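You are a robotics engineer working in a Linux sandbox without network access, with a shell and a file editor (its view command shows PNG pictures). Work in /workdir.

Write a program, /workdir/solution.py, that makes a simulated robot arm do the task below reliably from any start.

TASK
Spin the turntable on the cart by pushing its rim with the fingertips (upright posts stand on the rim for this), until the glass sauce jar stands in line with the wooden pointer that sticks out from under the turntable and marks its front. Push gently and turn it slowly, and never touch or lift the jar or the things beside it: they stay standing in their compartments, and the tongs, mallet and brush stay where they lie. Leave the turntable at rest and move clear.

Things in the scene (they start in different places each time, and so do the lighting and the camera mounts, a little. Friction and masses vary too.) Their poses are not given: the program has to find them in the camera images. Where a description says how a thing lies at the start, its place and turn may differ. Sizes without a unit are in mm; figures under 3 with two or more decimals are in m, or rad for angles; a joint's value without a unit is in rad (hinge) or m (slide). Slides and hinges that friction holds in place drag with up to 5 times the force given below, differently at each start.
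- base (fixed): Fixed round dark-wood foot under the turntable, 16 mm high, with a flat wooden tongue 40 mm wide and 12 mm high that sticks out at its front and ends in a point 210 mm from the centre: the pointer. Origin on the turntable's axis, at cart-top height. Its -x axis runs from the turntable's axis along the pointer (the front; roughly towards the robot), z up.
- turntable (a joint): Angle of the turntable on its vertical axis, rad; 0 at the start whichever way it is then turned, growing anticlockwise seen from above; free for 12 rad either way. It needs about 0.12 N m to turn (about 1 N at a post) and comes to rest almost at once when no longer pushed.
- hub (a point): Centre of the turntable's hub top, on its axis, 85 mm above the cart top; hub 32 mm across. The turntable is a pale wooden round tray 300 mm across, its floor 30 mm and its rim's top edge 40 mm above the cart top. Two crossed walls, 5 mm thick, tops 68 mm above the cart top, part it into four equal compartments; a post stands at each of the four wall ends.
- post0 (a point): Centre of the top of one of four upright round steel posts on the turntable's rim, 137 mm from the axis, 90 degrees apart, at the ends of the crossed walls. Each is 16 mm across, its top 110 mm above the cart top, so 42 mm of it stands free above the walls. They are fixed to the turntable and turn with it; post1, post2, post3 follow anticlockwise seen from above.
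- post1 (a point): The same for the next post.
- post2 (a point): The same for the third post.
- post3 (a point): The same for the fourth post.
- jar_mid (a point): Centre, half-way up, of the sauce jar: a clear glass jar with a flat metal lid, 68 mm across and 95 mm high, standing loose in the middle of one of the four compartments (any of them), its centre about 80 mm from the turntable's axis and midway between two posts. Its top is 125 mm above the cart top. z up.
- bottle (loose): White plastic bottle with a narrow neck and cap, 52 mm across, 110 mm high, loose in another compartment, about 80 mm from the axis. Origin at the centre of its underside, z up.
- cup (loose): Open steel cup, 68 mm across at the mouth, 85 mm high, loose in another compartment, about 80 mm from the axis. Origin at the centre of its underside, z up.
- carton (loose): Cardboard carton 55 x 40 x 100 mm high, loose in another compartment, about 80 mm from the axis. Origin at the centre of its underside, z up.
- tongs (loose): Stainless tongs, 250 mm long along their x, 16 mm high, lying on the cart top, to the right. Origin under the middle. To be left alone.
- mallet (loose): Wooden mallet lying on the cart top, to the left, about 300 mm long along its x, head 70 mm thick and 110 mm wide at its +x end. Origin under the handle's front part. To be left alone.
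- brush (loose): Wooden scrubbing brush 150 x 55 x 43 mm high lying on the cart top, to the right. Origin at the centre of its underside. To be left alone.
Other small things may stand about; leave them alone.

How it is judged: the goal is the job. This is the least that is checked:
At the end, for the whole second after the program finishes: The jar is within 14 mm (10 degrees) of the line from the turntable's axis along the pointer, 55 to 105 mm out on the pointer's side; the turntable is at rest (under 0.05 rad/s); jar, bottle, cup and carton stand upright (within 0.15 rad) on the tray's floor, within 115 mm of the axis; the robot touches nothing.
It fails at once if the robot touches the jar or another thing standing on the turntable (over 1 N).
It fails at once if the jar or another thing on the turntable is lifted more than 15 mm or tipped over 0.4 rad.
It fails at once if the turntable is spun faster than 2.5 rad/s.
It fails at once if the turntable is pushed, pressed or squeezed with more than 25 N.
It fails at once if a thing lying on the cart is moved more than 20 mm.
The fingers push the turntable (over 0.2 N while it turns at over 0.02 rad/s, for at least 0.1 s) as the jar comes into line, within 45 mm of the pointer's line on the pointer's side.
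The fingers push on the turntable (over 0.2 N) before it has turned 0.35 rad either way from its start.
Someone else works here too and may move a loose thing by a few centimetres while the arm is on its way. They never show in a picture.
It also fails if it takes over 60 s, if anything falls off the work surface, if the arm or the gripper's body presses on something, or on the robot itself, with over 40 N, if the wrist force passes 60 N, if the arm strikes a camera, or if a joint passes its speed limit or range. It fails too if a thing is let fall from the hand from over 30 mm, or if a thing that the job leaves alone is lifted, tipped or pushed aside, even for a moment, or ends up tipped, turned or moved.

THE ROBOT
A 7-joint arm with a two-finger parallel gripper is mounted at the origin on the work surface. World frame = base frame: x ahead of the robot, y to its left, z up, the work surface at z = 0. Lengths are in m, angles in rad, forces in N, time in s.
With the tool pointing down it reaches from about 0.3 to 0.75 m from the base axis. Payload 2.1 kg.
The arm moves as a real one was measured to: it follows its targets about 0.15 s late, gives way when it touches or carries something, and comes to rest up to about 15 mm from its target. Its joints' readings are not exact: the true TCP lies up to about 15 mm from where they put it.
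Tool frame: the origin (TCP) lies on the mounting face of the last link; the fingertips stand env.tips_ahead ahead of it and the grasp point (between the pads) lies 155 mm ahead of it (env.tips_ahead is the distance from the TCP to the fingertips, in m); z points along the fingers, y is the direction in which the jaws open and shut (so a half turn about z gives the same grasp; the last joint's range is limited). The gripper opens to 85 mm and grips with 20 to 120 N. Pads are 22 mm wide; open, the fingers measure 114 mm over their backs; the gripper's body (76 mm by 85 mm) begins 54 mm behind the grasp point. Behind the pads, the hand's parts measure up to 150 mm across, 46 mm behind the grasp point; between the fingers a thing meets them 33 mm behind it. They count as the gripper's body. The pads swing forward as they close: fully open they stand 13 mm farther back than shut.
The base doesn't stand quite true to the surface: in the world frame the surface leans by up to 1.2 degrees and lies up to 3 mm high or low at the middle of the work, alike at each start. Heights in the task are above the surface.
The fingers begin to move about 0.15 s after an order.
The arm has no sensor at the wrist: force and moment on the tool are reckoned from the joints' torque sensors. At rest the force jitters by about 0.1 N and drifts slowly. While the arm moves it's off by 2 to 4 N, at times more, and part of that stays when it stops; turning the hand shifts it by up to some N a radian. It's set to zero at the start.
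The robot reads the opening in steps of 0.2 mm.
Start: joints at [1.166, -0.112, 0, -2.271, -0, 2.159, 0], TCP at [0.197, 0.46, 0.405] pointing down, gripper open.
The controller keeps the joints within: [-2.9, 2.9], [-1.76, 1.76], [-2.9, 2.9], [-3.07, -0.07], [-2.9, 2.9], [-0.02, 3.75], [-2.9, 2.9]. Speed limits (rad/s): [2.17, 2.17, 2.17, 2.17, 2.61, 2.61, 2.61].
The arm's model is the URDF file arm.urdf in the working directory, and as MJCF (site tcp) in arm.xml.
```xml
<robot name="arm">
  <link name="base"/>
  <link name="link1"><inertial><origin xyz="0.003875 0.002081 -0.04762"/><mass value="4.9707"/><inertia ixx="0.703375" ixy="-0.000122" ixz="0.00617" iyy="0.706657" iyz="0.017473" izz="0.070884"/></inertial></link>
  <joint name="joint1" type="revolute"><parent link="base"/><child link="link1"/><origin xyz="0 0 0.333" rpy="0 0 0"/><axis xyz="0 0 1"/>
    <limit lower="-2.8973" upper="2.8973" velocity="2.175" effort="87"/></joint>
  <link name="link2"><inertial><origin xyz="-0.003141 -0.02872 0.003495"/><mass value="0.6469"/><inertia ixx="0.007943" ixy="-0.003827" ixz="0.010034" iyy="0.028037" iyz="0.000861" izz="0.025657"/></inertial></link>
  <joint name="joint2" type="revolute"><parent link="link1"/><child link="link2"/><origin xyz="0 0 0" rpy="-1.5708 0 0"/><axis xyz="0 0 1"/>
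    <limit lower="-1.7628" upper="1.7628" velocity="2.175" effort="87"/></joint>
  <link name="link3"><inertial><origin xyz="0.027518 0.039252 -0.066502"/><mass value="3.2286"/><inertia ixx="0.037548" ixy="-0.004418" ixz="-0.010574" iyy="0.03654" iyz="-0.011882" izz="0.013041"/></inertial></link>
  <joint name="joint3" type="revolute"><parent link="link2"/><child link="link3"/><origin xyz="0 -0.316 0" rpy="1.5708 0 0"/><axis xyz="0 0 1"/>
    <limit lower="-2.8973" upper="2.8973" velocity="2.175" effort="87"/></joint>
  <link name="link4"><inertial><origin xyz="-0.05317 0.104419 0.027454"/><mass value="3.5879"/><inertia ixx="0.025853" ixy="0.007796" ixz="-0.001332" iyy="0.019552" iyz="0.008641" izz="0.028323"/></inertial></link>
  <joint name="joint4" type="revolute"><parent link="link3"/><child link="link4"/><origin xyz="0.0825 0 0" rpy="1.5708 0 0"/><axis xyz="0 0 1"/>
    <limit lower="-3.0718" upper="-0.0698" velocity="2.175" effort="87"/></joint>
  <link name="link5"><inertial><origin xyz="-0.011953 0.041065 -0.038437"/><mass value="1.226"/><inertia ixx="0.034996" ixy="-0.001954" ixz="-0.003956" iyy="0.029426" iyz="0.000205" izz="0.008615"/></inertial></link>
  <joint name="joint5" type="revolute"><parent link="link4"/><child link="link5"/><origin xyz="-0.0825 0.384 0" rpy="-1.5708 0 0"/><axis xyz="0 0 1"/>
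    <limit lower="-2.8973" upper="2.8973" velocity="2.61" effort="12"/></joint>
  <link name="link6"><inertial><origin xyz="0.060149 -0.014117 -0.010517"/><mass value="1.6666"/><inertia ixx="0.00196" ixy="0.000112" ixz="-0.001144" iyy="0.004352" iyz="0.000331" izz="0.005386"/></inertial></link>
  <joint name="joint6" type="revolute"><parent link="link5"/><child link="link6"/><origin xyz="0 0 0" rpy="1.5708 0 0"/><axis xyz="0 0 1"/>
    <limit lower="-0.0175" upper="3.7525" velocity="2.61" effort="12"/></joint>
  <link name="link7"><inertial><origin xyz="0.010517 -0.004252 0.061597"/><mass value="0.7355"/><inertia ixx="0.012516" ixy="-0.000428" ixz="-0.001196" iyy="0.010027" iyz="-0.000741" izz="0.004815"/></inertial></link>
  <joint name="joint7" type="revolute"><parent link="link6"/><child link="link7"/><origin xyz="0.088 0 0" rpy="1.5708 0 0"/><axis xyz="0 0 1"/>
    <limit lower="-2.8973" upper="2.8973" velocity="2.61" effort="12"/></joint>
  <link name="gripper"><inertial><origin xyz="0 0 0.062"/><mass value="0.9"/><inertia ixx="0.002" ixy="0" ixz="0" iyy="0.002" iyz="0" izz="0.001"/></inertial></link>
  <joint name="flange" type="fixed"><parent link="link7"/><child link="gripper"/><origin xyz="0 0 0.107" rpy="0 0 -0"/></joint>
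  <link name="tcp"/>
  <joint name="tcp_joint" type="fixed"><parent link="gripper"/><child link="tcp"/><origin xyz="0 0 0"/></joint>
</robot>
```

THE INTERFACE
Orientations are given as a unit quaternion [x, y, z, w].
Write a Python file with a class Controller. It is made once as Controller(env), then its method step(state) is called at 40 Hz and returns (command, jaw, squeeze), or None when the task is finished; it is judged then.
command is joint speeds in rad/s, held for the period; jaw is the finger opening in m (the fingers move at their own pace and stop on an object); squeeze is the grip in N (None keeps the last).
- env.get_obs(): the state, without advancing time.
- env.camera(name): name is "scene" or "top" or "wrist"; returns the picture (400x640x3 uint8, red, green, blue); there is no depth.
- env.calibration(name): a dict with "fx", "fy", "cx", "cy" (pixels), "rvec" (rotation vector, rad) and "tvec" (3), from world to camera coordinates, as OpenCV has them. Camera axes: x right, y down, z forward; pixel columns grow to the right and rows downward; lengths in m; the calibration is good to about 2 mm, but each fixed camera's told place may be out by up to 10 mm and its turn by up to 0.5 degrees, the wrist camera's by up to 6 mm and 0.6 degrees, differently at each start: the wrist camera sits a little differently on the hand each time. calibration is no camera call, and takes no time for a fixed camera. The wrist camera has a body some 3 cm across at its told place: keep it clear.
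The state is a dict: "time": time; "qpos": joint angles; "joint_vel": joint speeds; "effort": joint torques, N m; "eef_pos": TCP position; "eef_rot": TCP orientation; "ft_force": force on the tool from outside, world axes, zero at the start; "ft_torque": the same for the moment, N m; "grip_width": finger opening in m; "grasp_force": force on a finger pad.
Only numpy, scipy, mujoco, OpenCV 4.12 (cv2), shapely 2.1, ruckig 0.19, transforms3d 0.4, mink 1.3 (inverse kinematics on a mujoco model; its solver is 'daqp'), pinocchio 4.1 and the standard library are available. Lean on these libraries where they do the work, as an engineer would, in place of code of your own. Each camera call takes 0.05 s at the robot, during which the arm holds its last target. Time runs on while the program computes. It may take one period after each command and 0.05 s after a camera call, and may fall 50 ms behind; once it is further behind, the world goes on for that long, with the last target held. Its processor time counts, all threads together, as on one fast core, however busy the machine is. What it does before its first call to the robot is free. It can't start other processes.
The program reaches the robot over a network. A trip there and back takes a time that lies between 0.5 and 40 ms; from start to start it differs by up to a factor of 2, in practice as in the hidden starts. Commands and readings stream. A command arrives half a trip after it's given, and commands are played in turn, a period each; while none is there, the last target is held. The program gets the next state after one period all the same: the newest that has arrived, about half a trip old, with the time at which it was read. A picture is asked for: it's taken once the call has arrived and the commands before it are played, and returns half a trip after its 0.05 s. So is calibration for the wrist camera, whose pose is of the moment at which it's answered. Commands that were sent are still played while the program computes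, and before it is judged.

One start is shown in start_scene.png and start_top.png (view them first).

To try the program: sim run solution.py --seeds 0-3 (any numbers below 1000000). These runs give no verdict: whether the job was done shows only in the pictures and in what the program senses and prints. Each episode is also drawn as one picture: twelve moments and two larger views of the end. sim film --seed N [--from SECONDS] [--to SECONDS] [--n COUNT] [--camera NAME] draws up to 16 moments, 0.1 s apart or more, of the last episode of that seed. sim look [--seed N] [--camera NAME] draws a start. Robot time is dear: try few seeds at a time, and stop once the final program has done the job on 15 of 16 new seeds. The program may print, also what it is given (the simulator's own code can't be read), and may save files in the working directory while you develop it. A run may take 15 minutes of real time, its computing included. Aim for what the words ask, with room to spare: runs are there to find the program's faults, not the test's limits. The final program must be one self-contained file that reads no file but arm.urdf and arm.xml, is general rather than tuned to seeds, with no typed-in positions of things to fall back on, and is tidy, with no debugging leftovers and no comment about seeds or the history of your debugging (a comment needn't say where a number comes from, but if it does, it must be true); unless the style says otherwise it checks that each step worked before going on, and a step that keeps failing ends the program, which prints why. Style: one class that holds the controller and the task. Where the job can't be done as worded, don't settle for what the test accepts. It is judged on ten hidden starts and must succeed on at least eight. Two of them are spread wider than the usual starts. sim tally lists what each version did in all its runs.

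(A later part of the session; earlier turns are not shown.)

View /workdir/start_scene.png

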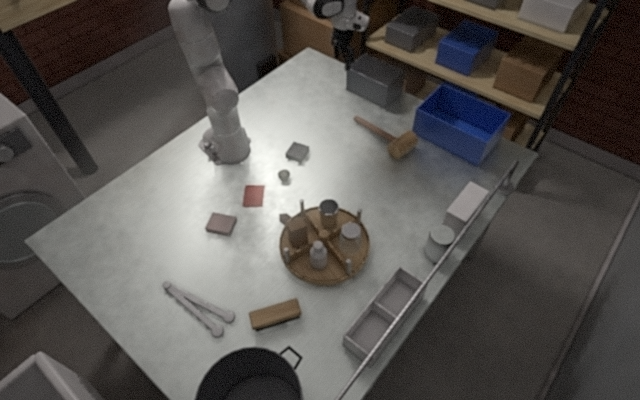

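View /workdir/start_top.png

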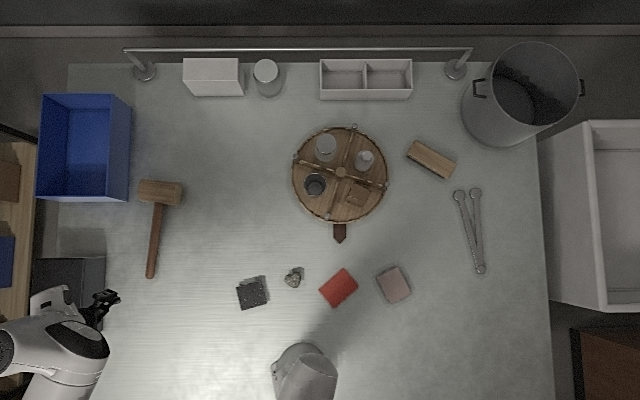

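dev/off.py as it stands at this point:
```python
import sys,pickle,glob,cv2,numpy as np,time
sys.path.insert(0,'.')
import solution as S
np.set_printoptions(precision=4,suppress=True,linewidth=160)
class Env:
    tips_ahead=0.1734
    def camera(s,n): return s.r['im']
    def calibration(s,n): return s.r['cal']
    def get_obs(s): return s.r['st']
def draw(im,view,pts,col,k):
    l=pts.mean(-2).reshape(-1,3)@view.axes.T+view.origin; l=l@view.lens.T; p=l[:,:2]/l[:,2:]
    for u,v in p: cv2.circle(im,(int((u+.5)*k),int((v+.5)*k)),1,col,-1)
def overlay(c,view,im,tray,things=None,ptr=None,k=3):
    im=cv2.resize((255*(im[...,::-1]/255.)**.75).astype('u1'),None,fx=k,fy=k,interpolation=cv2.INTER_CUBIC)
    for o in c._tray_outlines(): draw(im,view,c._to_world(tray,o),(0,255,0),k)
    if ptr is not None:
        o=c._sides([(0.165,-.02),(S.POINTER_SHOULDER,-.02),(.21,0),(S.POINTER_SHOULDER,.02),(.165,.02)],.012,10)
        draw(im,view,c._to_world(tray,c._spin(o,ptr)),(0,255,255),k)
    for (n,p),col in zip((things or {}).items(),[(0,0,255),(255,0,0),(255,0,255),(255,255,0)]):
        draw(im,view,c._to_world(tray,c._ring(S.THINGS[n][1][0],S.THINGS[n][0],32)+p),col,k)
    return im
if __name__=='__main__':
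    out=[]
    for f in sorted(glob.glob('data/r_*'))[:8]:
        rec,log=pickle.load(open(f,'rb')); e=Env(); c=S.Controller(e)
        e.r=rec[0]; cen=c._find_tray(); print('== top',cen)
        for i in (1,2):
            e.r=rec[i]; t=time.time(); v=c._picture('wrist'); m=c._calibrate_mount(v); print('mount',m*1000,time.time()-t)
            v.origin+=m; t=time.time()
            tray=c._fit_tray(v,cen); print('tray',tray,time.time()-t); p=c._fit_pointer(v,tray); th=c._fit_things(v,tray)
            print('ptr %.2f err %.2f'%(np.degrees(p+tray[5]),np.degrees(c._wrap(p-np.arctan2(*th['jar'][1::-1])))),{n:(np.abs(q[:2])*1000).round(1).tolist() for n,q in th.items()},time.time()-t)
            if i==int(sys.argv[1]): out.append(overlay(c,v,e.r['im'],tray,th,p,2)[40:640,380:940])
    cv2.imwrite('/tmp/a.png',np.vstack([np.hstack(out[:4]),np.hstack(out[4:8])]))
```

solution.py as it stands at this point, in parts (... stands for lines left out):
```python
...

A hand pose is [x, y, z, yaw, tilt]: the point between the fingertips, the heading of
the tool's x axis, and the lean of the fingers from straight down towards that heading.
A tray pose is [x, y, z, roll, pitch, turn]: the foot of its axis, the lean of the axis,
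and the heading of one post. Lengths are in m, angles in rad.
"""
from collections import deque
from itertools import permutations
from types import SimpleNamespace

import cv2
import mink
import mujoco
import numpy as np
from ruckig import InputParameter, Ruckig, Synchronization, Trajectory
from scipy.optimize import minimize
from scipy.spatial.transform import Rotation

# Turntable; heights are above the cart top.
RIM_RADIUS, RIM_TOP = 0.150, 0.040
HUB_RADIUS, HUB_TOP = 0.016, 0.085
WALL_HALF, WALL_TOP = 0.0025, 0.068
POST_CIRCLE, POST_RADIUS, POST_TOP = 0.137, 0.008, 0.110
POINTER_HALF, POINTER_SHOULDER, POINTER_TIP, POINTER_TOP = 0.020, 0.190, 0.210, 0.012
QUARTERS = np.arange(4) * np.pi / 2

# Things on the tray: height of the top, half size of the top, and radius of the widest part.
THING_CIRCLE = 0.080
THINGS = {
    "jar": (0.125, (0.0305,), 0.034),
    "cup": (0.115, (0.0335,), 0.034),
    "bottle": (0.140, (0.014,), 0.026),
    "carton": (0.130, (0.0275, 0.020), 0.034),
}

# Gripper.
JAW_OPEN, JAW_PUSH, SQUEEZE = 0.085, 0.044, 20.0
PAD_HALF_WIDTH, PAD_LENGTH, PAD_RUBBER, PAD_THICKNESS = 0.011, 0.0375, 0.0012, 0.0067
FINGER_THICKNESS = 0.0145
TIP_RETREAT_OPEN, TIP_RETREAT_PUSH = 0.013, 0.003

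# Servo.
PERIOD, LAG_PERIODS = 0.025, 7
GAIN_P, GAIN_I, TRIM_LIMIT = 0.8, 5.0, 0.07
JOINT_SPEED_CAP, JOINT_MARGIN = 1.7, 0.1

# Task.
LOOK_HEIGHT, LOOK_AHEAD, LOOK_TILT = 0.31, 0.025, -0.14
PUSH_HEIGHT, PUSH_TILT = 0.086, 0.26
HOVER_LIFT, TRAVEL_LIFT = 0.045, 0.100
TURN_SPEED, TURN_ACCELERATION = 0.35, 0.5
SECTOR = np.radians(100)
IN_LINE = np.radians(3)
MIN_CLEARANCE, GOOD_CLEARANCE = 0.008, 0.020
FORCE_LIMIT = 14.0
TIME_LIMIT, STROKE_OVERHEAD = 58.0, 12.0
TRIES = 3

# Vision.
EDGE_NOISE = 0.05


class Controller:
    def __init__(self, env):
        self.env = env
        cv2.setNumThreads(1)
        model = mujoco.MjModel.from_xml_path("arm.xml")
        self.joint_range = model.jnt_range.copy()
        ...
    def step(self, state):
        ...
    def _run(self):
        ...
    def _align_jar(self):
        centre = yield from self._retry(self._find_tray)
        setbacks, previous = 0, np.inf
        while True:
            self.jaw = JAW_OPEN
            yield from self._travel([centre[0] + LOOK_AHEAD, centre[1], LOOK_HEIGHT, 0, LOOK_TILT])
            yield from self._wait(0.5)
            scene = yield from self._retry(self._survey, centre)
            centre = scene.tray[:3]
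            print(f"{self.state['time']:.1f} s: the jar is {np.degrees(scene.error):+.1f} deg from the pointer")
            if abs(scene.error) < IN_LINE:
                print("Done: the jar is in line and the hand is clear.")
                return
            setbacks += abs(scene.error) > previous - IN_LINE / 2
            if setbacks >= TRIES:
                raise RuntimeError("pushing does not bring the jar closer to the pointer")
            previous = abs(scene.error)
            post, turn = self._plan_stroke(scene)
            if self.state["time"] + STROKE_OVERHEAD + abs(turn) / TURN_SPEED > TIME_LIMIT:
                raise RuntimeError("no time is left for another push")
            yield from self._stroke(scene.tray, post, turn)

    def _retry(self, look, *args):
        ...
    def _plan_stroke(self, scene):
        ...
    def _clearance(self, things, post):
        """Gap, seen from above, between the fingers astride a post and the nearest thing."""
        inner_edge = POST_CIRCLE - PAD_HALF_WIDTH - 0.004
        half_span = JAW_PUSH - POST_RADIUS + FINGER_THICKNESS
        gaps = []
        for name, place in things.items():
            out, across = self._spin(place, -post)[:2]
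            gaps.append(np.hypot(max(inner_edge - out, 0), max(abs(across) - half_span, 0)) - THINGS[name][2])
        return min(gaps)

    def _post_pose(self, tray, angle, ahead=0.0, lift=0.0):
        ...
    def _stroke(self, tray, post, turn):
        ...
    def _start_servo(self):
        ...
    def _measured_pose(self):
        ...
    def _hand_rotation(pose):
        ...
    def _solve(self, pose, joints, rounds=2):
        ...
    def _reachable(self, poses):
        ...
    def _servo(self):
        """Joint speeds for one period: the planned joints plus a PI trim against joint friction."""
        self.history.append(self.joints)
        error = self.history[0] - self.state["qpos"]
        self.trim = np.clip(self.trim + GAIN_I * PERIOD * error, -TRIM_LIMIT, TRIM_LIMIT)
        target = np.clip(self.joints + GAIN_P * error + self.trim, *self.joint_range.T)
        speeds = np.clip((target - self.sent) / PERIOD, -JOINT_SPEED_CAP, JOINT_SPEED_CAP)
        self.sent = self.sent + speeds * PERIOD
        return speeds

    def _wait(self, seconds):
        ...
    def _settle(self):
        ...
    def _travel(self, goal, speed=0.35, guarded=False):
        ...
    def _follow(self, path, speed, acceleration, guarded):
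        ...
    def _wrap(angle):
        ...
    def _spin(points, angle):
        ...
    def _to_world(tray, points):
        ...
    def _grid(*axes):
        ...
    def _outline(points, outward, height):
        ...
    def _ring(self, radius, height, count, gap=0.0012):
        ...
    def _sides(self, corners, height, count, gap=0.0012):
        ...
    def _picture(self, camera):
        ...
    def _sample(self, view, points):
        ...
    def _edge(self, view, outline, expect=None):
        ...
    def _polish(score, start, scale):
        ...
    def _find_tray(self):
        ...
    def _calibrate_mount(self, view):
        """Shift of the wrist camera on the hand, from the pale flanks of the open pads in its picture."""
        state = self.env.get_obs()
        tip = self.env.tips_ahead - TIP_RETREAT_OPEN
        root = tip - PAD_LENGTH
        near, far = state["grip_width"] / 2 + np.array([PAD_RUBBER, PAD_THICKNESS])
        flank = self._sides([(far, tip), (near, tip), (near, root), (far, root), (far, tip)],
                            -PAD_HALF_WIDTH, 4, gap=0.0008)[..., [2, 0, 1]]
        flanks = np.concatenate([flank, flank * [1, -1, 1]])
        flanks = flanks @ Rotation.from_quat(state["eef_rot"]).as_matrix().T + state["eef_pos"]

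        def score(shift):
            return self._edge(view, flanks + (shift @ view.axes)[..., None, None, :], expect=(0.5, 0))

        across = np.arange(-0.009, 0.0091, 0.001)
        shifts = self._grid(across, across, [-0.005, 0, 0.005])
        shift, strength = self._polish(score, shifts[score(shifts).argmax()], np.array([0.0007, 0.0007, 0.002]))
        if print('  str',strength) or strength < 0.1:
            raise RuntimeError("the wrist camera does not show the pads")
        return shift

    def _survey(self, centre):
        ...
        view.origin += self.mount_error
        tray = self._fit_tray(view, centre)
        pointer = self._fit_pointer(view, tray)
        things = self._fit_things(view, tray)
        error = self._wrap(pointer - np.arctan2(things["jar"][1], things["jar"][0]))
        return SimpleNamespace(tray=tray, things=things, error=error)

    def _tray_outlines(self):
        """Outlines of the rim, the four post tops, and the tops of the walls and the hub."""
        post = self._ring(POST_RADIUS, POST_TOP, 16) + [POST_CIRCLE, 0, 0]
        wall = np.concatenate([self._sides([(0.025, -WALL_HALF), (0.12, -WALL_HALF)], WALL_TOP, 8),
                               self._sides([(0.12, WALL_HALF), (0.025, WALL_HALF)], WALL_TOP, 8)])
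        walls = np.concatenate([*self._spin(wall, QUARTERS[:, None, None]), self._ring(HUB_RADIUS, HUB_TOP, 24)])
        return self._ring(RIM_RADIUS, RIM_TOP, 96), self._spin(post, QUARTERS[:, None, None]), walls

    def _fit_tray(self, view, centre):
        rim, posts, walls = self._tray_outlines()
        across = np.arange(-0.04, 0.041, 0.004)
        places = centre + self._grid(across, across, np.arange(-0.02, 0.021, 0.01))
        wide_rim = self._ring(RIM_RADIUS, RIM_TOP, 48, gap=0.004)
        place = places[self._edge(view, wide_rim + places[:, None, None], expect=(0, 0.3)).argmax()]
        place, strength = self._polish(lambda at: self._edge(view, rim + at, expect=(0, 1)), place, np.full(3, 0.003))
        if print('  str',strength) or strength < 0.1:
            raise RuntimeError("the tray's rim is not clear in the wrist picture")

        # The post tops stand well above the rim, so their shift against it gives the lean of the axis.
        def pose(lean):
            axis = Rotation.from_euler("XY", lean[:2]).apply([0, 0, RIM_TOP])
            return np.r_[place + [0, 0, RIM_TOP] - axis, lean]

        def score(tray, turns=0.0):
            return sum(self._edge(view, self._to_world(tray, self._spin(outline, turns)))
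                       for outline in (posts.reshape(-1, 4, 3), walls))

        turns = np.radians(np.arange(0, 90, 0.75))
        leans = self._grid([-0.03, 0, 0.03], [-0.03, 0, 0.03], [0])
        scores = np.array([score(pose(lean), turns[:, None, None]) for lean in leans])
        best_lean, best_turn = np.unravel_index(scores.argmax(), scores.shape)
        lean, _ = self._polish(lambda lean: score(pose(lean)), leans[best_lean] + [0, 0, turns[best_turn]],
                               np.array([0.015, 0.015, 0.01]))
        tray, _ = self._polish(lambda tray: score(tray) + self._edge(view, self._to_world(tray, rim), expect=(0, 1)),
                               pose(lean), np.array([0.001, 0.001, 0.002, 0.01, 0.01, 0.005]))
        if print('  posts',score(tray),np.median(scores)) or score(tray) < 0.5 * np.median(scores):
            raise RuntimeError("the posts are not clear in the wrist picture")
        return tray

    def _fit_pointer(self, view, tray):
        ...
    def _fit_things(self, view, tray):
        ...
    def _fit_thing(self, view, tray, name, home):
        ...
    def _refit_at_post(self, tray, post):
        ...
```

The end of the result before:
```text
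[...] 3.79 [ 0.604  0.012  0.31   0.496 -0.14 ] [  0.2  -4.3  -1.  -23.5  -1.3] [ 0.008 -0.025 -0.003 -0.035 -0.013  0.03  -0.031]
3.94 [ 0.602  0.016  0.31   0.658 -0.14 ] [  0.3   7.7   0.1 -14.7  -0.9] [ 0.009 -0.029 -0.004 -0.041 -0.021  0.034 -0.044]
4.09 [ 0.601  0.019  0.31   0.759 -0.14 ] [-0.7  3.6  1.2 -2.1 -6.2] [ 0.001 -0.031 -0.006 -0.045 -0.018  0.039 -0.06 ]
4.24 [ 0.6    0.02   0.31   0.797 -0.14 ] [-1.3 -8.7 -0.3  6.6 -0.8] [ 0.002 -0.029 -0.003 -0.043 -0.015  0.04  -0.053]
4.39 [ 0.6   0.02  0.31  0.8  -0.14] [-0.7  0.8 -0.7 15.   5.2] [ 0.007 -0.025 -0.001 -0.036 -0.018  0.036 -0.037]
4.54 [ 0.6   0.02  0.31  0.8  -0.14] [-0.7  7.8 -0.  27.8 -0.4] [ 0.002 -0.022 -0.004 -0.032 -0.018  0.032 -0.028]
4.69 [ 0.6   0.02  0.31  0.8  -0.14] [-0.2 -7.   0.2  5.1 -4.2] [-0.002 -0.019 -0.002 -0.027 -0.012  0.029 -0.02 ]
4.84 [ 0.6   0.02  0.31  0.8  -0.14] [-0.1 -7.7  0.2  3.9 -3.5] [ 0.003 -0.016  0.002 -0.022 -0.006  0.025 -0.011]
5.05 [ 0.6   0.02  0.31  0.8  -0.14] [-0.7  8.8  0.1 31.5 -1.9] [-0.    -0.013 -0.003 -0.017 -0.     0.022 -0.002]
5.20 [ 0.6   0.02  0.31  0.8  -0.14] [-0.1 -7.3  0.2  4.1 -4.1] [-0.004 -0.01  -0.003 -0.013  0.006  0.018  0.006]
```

```bash
cd /workdir; python - <<'E'
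s=open('solution.py').read()
s=s.replace("PERIOD, LAG_PERIODS = 0.025, 7\nGAIN_P, GAIN_I, TRIM_LIMIT = 0.8, 5.0, 0.07","PERIOD, LAG_PERIODS = 0.025, 8\nTRIM_GAIN, TRIM_LIMIT = 2.5, 0.06")
s=s.replace("GAIN_I *","TRIM_GAIN *").replace(" + GAIN_P * error","").replace("plus a PI trim","plus an integral trim")
s=s.replace("from itertools import permutations\n","").replace("Ruckig, Synchronization, Trajectory","Ruckig, Trajectory").replace("import minimize","import least_squares, minimize")
s=s.replace("RIM_RADIUS, RIM_TOP = 0.150","RIM_RADIUS, RIM_TOP = 0.1495")
s=s.replace("LOOK_HEIGHT, LOOK_AHEAD, LOOK_TILT = 0.31, 0.025, -0.14","LOOK_OFFSET, LOOK_TILT = np.array([0.048, -0.030, 0.310]), -0.14")
s=s.replace("[centre[0] + LOOK_AHEAD, centre[1], LOOK_HEIGHT, 0, LOOK_TILT]","np.r_[centre + LOOK_OFFSET, 0, LOOK_TILT]")
a=s.index("    def _tray_outlines"); 
s=s[:a]+'''    def _locate(self, view, tray, outline, near, span, step, expect=None):
        """The place on the tray, within span of near, at which an outline fits best, and its score."""
        across = np.arange(-span, span + step / 2, step)
        places = (near + self._grid(across, across, [0])).astype(np.float32)
        scores = self._edge(view, self._to_world(tray, outline + places[:, None, None]), expect)
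        place, score = self._polish(
            lambda xy: self._edge(view, self._to_world(tray, outline + np.r_[xy, near[2]]), expect),
            places[scores.argmax(), :2], np.full(2, step / 2))
        return np.r_[place, near[2]], score

    def _rim_points(self, view, tray):
        """World points at which wood gives way to the cart top, all round the rim."""
        radii = RIM_RADIUS + np.arange(-0.009, 0.0091, 0.0005)
        angles = np.linspace(0, 2 * np.pi, 90, endpoint=False)
        spokes = self._to_world(tray, self._spin(self._grid(radii, [0], [RIM_TOP]), angles[:, None]))
        values = self._sample(view, spokes)
        wood = values[..., 1] * np.exp(values[..., 0])
        return spokes[np.arange(len(angles)), (wood[:, :-6] - wood[:, 6:]).argmax(axis=1) + 3]

    @staticmethod
    def _cast(view, tray, points, height):
        """Where the camera's rays through world points meet a height on the tray, as x and y on the tray."""
        axes = Rotation.from_euler("XYZ", tray[3:]).as_matrix()
        eye = -view.origin @ view.axes
        rays, start = (points - eye) @ axes, (eye - tray[:3]) @ axes
        return start[:2] + rays[:, :2] * ((height - start[2]) / rays[:, 2])[:, None]

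    def _fit_tray(self, view, centre):
        """Tray pose from its rim, hub top and post tops; their different heights give the lean of the axis."""
        def misfit(tray, rim, seen, model):
            radial = np.linalg.norm(self._cast(view, tray, rim, RIM_TOP), axis=1) - RIM_RADIUS
            return np.r_[0.4 * radial, (self._cast(view, tray, seen, model[:, 2]) - model[:, :2]).ravel()]

        def adjust(tray, *marks):
            return least_squares(misfit, tray, args=marks, loss="cauchy", f_scale=0.0007, xtol=1e-5,
                                 x_scale=[0.001] * 3 + [0.01] * 3, max_nfev=40).x

        tray = np.r_[centre, 0, 0, 0]
        tray[:3] += self._locate(view, tray, self._ring(RIM_RADIUS, RIM_TOP, 48, gap=0.005),
                                 np.zeros(3), 0.044, 0.004, expect=(0, 0.3))[0]
        hub = np.array([[0, 0, HUB_TOP]])
        seen_hub = self._to_world(tray, self._locate(view, tray, self._ring(HUB_RADIUS, 0, 32), hub[0],
                                                     0.009, 0.001, expect=(1, 0))[0][None])
        tray = adjust(tray, self._rim_points(view, tray), seen_hub, hub)
        rim = self._rim_points(view, tray)

        post_top = self._ring(POST_RADIUS - POST_BEVEL, 0, 24, gap=0.001)
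        posts = self._spin([POST_CIRCLE, 0, POST_TOP], QUARTERS)
        wall = np.concatenate([self._sides([(0.025, -WALL_HALF), (0.12, -WALL_HALF)], WALL_TOP, 8),
                               self._sides([(0.12, WALL_HALF), (0.025, WALL_HALF)], WALL_TOP, 8)])
        walls = np.concatenate(self._spin(wall, QUARTERS[:, None, None]))
        tops = np.concatenate(post_top + posts[:, None, None])
        turns = np.radians(np.arange(0, 90, 0.5))[:, None, None]
        scores = (self._edge(view, self._to_world(tray, self._spin(walls, turns)), expect=(1, 0))
                  + self._edge(view, self._to_world(tray, self._spin(tops, turns))))
        tray[5] += turns.flat[scores.argmax()]

        seen_posts = np.array([self._locate(view, tray, post_top, post, 0.005, 0.001)[0] for post in posts])
        marks = rim, np.r_[seen_hub, self._to_world(tray, seen_posts)], np.r_[hub, posts]
        tray = adjust(tray, *marks)
        rim_misses, top_misses = np.split(np.abs(misfit(tray, *marks)), [len(rim)])
        DBG('fit',np.mean(rim_misses < 0.001),top_misses*1000,scores.max())
        if np.mean(rim_misses < 0.001) < 0.6 or np.sum(top_misses.reshape(-1, 2).max(axis=1) < 0.002) < 3:
            raise RuntimeError("the tray's rim and posts are not clear in the wrist picture")
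        return tray

    def _fit_pointer(self, view, tray):
        """Angle of the pointer, measured on the tray."""
        outline = self._sides([(0.165, -POINTER_HALF), (POINTER_SHOULDER, -POINTER_HALF), (POINTER_TIP, 0),
                               (POINTER_SHOULDER, POINTER_HALF), (0.165, POINTER_HALF)], POINTER_TOP, 10, gap=0.002)
        angles = np.pi - tray[5] + np.radians(np.arange(-75, 75, 0.2))
        scores = self._edge(view, self._to_world(tray, self._spin(outline, angles[:, None, None])), expect=(-0.5, 0.5))
        DBG('ptr',scores.max(),scores[np.abs(angles-angles[scores.argmax()])>.3].max())
        if scores.max() < 0.7:
            raise RuntimeError("the pointer is not clear in the wrist picture")
        return angles[scores.argmax()]

    def _fit_things(self, view, tray):
        """Place on the tray of each thing, one to a compartment.

        Jar and cup both show as wide grey discs: the lid is bright and even, the cup's inside dark and shaded.
        Of the other two the bottle is the one that is not wood-coloured.
        """
        homes = self._spin([THING_CIRCLE, 0, 0], QUARTERS + np.pi / 4)
        spots = self._grid(*[np.arange(-0.024, 0.0241, 0.003)] * 2, [0])
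        spots = spots[np.linalg.norm(spots, axis=1) < 0.025]
        discs = []
        for home in homes:
            place, edge = self._locate(view, tray, self._ring(LID_RADIUS, 0, 32, gap=0.0015),
                                       home + [0, 0, LID_TOP], THING_PLAY, 0.002)
            light, wood = self._sample(view, self._to_world(tray, place + spots)).T
            core = self._sample(view, self._to_world(tray, home + [0, 0, BOTTLE_SHOULDER] + 1.5 * spots))[:, 1]
            discs.append(SimpleNamespace(home=home, place=place, metal=edge * np.mean(wood < WOODEN) ** 2,
                                         lid=np.median(light) - 3 * light.std(), pale=np.mean(core < WOODEN)))
        discs.sort(key=lambda disc: disc.metal)
        carton, bottle = sorted(discs[:2], key=lambda disc: disc.pale)
        cup, jar = sorted(discs[2:], key=lambda disc: disc.lid)
        DBG('things',np.array([[d.metal,d.lid,d.pale] for d in (jar,cup,bottle,carton)]).T.round(2).tolist())
        if discs[2].metal < 1.2 * discs[1].metal or jar.lid - cup.lid < 0.15:
            raise RuntimeError("the jar cannot be told from the things beside it")
        cap, _ = self._locate(view, tray, self._ring(CAP_RADIUS, 0, 24), bottle.home + [0, 0, CAP_TOP],
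                              THING_PLAY, 0.0015, expect=(1, -0.5))
        return {"jar": jar.place, "cup": cup.place, "bottle": cap, "carton": self._fit_carton(view, tray, carton.home)}

    def _fit_carton(self, view, tray, home):
        """Place of the carton's top. Its edges are faint, so a place far from home needs a better fit."""
        corners = np.array([(1, -1), (1, 1), (-1, 1), (-1, -1), (1, -1)]) * CARTON_HALF
        outline = self._sides(corners, CARTON_TOP, 5, gap=0.0018)
        across = np.arange(-THING_PLAY, THING_PLAY + 0.001, 0.0025)
        shifts = self._grid(across, across, [0])
        places = (home + shifts).astype(np.float32)[:, None, None]
        scores = np.max([self._edge(view, self._to_world(tray, self._spin(outline, turn).astype(np.float32) + places))
                         for turn in np.radians(np.arange(0, 180, 7.5))], axis=0)
        return home + shifts[np.argmax(scores - 0.6 * np.sum(shifts ** 2, axis=1) / THING_PLAY ** 2)]

    def _refit_at_post(self, tray, post):
        """The tray pose, shifted so that it fits a close look at the post below the fingers."""
        view = self._picture("wrist")
        view.origin += self.mount_error
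        expected = self._spin([POST_CIRCLE, 0, POST_TOP], post)
        seen, score = self._locate(view, tray, self._ring(POST_RADIUS - POST_BEVEL, 0, 32, gap=0.0007),
                                   expected, 0.012, 0.0007)
        DBG('close',score,self._spin(seen-expected,-post)*1000)
        if score < 0.8:
            raise RuntimeError("the post is not where it was expected")
        return tray + np.r_[self._to_world(tray, seen) - self._to_world(tray, expected), 0, 0, 0]
DBG=print
'''
a=s.index("# Things on the tray"); b=s.index("# Gripper.")
s=s[:a]+'''# Things on the tray.
THING_CIRCLE, THING_PLAY = 0.080, 0.032
THING_RADIUS = {"jar": 0.034, "cup": 0.034, "bottle": 0.026, "carton": 0.034}
LID_RADIUS, LID_TOP = 0.0305, 0.125
CAP_RADIUS, CAP_TOP, BOTTLE_SHOULDER = 0.014, 0.140, 0.105
CARTON_HALF, CARTON_TOP = np.array([0.0275, 0.020]), 0.130

'''+s[b:]
s=s.replace("THINGS[name][2]","THING_RADIUS[name]").replace("POST_CIRCLE, POST_RADIUS, POST_TOP = 0.137, 0.008, 0.110","POST_CIRCLE, POST_RADIUS, POST_BEVEL, POST_TOP = 0.137, 0.008, 0.0005, 0.110")
s=s.replace("EDGE_NOISE = 0.05\n","EDGE_NOISE = 0.05\nWOODEN = 0.17\n").replace("> 0.17)","> WOODEN)")
s=s.replace("        if print('  str',strength) or strength < 0.1:","        DBG('mount',strength,shift*1000)\n        if strength < 0.8:")
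open('solution.py','w').write(s)
s=open('dev/off.py').read()
s=s.replace("c._tray_outlines()","[c._ring(S.RIM_RADIUS,.04,90),c._ring(.016,.085,20)]+[c._ring(.008,.11,12)+c._spin([.137,0,0],a) for a in S.QUARTERS]")
s=s.replace("c._ring(S.THINGS[n][1][0],S.THINGS[n][0],32)+p","c._ring(*dict(jar=(.0305,.125),cup=(.0305,.125),bottle=(.014,.14),carton=(.02,.13))[n],32)+p*[1,1,0]")
s=s.replace("; print('mount',m*1000,time.time()-t)","")
open('dev/off.py','w').write(s)
E
python dev/off.py 1
```

View /tmp/a.png

```text
== top [ 0.555 -0.165  0.   ]
mount 1.9183707237243652 [ 1.2919 -1.1754 -1.7631]
fit 0.8777777777777778 [0.2831 0.3895 0.1695 0.0143 0.1554 0.7208 0.7998 0.1606 0.018  0.3949] 4.121121
tray [ 0.5684 -0.1711  0.0092 -0.044  -0.0199  1.4225] 0.07714128494262695
ptr 3.1264496 0.14419365
things [[2.36, 4.29, 0.72, 0.0], [4.86, 3.42, 4.33, 4.19], [0.71, 0.87, 0.46, 0.02]]
ptr 184.60 err 150.40 {'jar': [52.0, 56.4], 'cup': [55.0, 56.7], 'bottle': [62.8, 61.2], 'carton': [73.6, 63.6]} 0.18565845489501953
mount 1.7328789234161377 [ 1.513  -1.2707 -2.1569]
fit 0.8777777777777778 [0.6337 0.2991 0.9081 0.2953 0.0239 0.3828 0.5172 0.0518 0.1892 0.6761] 4.068807
tray [ 0.5628 -0.1734  0.0076 -0.0376 -0.0123  1.4151] 0.07867860794067383
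ptr 3.2565804 0.29856914
things [[2.61, 4.43, 0.82, 0.0], [5.08, 3.7, 4.46, 4.38], [0.71, 0.86, 0.48, 0.0]]
ptr 184.00 err 150.92 {'jar': [51.8, 57.5], 'cup': [54.7, 56.4], 'bottle': [62.7, 60.6], 'carton': [76.1, 63.6]} 0.19074511528015137
== top [0.585 0.005 0.   ]
mount 1.718463659286499 [1.9424 3.5715 1.6653]
fit 0.8777777777777778 [0.2852 0.0917 0.9686 0.266  1.5673 0.0309 0.3063 0.1543 4.135  2.0272] 3.9713123
tray [ 0.5863 -0.0149  0.0032 -0.0345 -0.0188  1.0302] 0.08217954635620117
ptr 2.4453006 0.14532688
things [[2.8, 3.37, 0.93, 0.0], [4.71, 3.29, 4.35, 4.39], [0.7, 0.58, 0.47, 0.0]]
ptr 167.00 err 62.53 {'jar': [59.0, 59.9], 'cup': [54.1, 71.7], 'bottle': [56.7, 51.9], 'carton': [59.6, 53.6]} 0.19086146354675293
mount 1.4575754404067993 [1.0345 3.0291 0.5591]
fit 0.9444444444444444 [0.5208 0.2438 0.8686 0.2232 0.2434 0.5073 0.6091 0.0196 0.0057 0.3039] 4.092958
tray [ 0.5855 -0.0013  0.0032 -0.0287 -0.006   1.0615] 0.09532403945922852
ptr 2.4738057 0.3614691
things [[2.41, 3.56, 0.97, 0.0], [5.06, 3.61, 4.29, 4.72], [0.69, 0.62, 0.46, 0.0]]
ptr 168.20 err 61.96 {'jar': [55.5, 56.3], 'cup': [55.7, 71.6], 'bottle': [56.2, 53.6], 'carton': [57.1, 56.1]} 0.20283937454223633
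== top [0.565 0.17  0.   ]
mount 1.6726762056350708 [ 2.0878 -5.2316  0.8836]
fit 0.8777777777777778 [0.3212 0.1057 0.3958 0.0122 0.0078 0.616  0.4549 0.1564 0.1801 0.4682] 4.497888
tray [ 0.5757  0.1658  0.0003 -0.0282 -0.0205  1.1569] 0.07826709747314453
ptr 3.5707023 0.32508814
things [[2.43, 4.19, 0.82, 0.0], [4.59, 3.33, 4.06, 3.66], [0.71, 0.71, 0.47, 0.0]]
ptr 173.80 err -114.75 {'jar': [60.9, 55.3], 'cup': [63.3, 60.6], 'bottle': [69.6, 58.6], 'carton': [67.1, 57.1]} 0.19226884841918945
mount 1.930126428604126 [ 2.3376 -5.7673  1.6804]
fit 0.9 [0.7251 0.0776 0.5457 0.0558 0.2535 0.585  0.5608 0.0809 0.0898 0.9043] 4.569774
tray [ 0.5761  0.1675  0.0021 -0.0274 -0.0204  1.158 ] 0.09672188758850098
ptr 3.3079937 0.42478356
things [[2.52, 3.94, 0.91, 0.0], [4.64, 3.43, 4.18, 3.83], [0.71, 0.71, 0.48, 0.0]]
ptr 173.80 err -114.94 {'jar': [61.2, 55.9], 'cup': [63.2, 60.9], 'bottle': [69.4, 58.2], 'carton': [64.6, 57.1]} 0.2063584327697754
== top [ 0.56 -0.04  0.  ]
mount 1.7157764434814453 [ 2.1217 -3.3113  3.522 ]
fit 0.9222222222222223 [0.2618 0.7454 0.0484 0.0013 0.4476 0.6385 0.3942 0.694  0.0308 0.2797] 3.8131862
tray [ 0.575  -0.0609  0.0035 -0.0288 -0.0146  1.1264] 0.0764017105102539
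ptr 2.8704407 0.107910536
things [[2.14, 3.71, 0.9, 0.0], [5.08, 4.19, 4.42, 4.35], [0.86, 0.81, 0.5, 0.0]]
ptr 166.80 err -121.46 {'jar': [54.1, 51.7], 'cup': [60.4, 55.4], 'bottle': [57.9, 61.4], 'carton': [57.1, 61.1]} 0.18362975120544434
mount 1.2603493928909302 [ 3.8668 -5.8491 -5.2734]
fit 0.9222222222222223 [0.8899 0.4893 0.2488 0.0218 0.3012 0.8531 0.495  0.2755 0.039  0.3684] 3.742937
tray [ 0.5811 -0.0512 -0.0039 -0.0276 -0.0122  1.1387] 0.07871103286743164
ptr 2.7727706 0.0740111
things [[2.0, 3.67, 0.96, 0.0], [5.11, 4.26, 4.67, 4.66], [0.84, 0.81, 0.53, 0.01]]
ptr 167.40 err -120.96 {'jar': [57.8, 54.1], 'cup': [61.0, 55.1], 'bottle': [57.5, 60.7], 'carton': [57.1, 61.1]} 0.18461990356445312
== top [ 0.56 -0.07  0.  ]
mount 1.9850831031799316 [ 2.9098 -0.0872 -3.1506]
fit 0.9444444444444444 [0.3737 0.5907 0.4144 0.005  0.008  0.6217 0.4806 0.2707 0.2748 0.9467] 3.5401626
tray [ 0.5686 -0.0834  0.0054 -0.0335 -0.0164 -0.1612] 0.07388520240783691
ptr 3.7776077 0.0072134575
things [[2.29, 2.63, 0.97, 0.0], [4.93, 3.87, 4.56, 4.23], [0.71, 0.84, 0.51, 0.0]]
ptr 177.20 err -40.10 {'jar': [60.7, 64.1], 'cup': [55.4, 58.9], 'bottle': [58.5, 54.8], 'carton': [58.6, 59.6]} 0.20753097534179688
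mount 1.7370043992996216 [ 3.0989  0.0295 -3.5322]
fit 0.9 [0.8029 0.5423 0.6638 0.1073 0.1392 0.273  0.9514 0.0915 0.1566 0.4427] 3.5083113
tray [ 0.5703 -0.0803  0.0058 -0.0281 -0.015   1.4112] 0.07802557945251465
ptr 3.7419853 0.009560728
things [[2.32, 3.09, 0.94, 0.0], [4.95, 3.86, 4.57, 4.2], [0.69, 0.85, 0.53, 0.0]]
ptr 177.40 err -39.80 {'jar': [63.5, 60.6], 'cup': [59.0, 56.4], 'bottle': [54.7, 58.3], 'carton': [62.1, 62.1]} 0.18593668937683105
== top [0.54  0.115 0.   ]
mount 1.8467093706130981 [-0.9187 -0.4512 -2.7782]
fit 0.9222222222222223 [0.5053 0.2133 1.129  0.0491 0.2035 0.4633 0.3908 0.2463 0.0808 1.0742] 3.6952415
tray [ 0.5613  0.1108  0.0001 -0.0237 -0.0269  0.0763] 0.06553912162780762
ptr 3.599984 0.10741913
things [[2.28, 4.02, 0.99, 0.0], [5.03, 3.64, 4.29, 4.38], [0.67, 0.78, 0.48, 0.0]]
ptr 172.40 err 125.01 {'jar': [58.2, 54.3], 'cup': [57.5, 63.4], 'bottle': [58.0, 58.2], 'carton': [54.6, 61.1]} 0.173384428024292
mount 1.8019939661026 [-0.5893 -1.1779 -1.4641]
fit 0.9444444444444444 [0.2376 0.4475 3.482  3.4669 0.0197 0.3264 1.0279 0.2373 0.0566 1.0832] 3.0649252
tray [ 0.5572  0.1104  0.0019 -0.0227 -0.0164  0.0739] 0.08234143257141113
ptr 3.5641677 0.15082532
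things [[2.24, 4.1, 1.02, 0.0], [4.97, 3.58, 4.27, 4.31], [0.67, 0.78, 0.49, 0.0]]
ptr 172.20 err 125.51 {'jar': [58.4, 53.4], 'cup': [56.9, 63.8], 'bottle': [57.7, 57.8], 'carton': [54.6, 61.1]} 0.19630837440490723
== top [0.56  0.125 0.   ]
mount 1.7260184288024902 [-0.997   0.9755 -1.0282]
fit 0.9444444444444444 [0.6165 0.1479 0.3031 0.0116 0.0417 0.5459 0.1289 0.1077 0.0755 0.8818] 4.5664454
tray [ 0.5798  0.1278  0.003  -0.0168 -0.0301  0.1116] 0.07244706153869629
ptr 3.0960855 0.019123044
things [[2.5, 3.53, 1.1, 0.0], [4.68, 3.31, 4.35, 4.12], [0.71, 0.84, 0.55, 0.0]]
ptr 191.00 err -130.21 {'jar': [58.0, 58.3], 'cup': [59.1, 52.8], 'bottle': [53.9, 56.7], 'carton': [58.6, 56.1]} 0.1860208511352539
mount 1.4474804401397705 [-0.707   1.0879 -0.1583]
fit 0.9666666666666667 [0.1508 0.064  5.0374 0.1711 0.1033 1.3069 0.1108 0.2611 1.3562 0.5136] 3.9170408
tray [ 0.5731  0.1221  0.0022 -0.0135 -0.0157  0.0986] 0.08077859878540039
ptr 2.9572208 0.010512571
things [[2.57, 3.07, 0.84, 0.0], [5.02, 3.73, 4.69, 4.49], [0.72, 0.86, 0.54, 0.0]]
ptr 190.40 err -130.94 {'jar': [59.5, 58.1], 'cup': [57.9, 54.9], 'bottle': [54.2, 58.1], 'carton': [58.6, 53.6]} 0.1903071403503418
== top [0.595 0.    0.   ]
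mount 1.8476742506027222 [ 3.2814 -0.2649 -1.7779]
fit 0.9111111111111111 [0.5631 0.4045 0.3855 0.1748 0.0085 0.0408 0.8093 0.1854 0.8054 0.7476] 3.8192415
tray [ 0.5952 -0.0233  0.0041 -0.0346 -0.0092  0.4578] 0.07941961288452148
ptr 2.518748 0.28293183
things [[2.26, 3.4, 0.01, 0.0], [4.43, 3.63, 4.24, 4.28], [0.81, 0.89, 0.47, 0.0]]
ptr 190.60 err -150.70 {'jar': [53.7, 53.6], 'cup': [51.0, 52.5], 'bottle': [61.3, 59.9], 'carton': [58.6, 46.1]} 0.18510842323303223
mount 1.1459810733795166 [ 3.6681 -0.4088 -1.86  ]
fit 0.9222222222222223 [0.2096 0.7138 0.577  0.2448 0.2551 0.3616 0.556  0.0058 0.0014 0.5342] 3.9278183
tray [ 0.5964 -0.0111  0.0048 -0.0338 -0.0116  0.4769] 0.07187438011169434
ptr 2.543375 0.5453936
things [[2.17, 3.36, 0.75, 0.0], [4.5, 3.65, 4.03, 4.24], [0.79, 0.9, 0.49, 0.0]]
ptr 191.80 err -150.21 {'jar': [54.2, 54.8], 'cup': [52.6, 54.6], 'bottle': [60.9, 59.8], 'carton': [58.6, 53.6]} 0.1780097484588623
```

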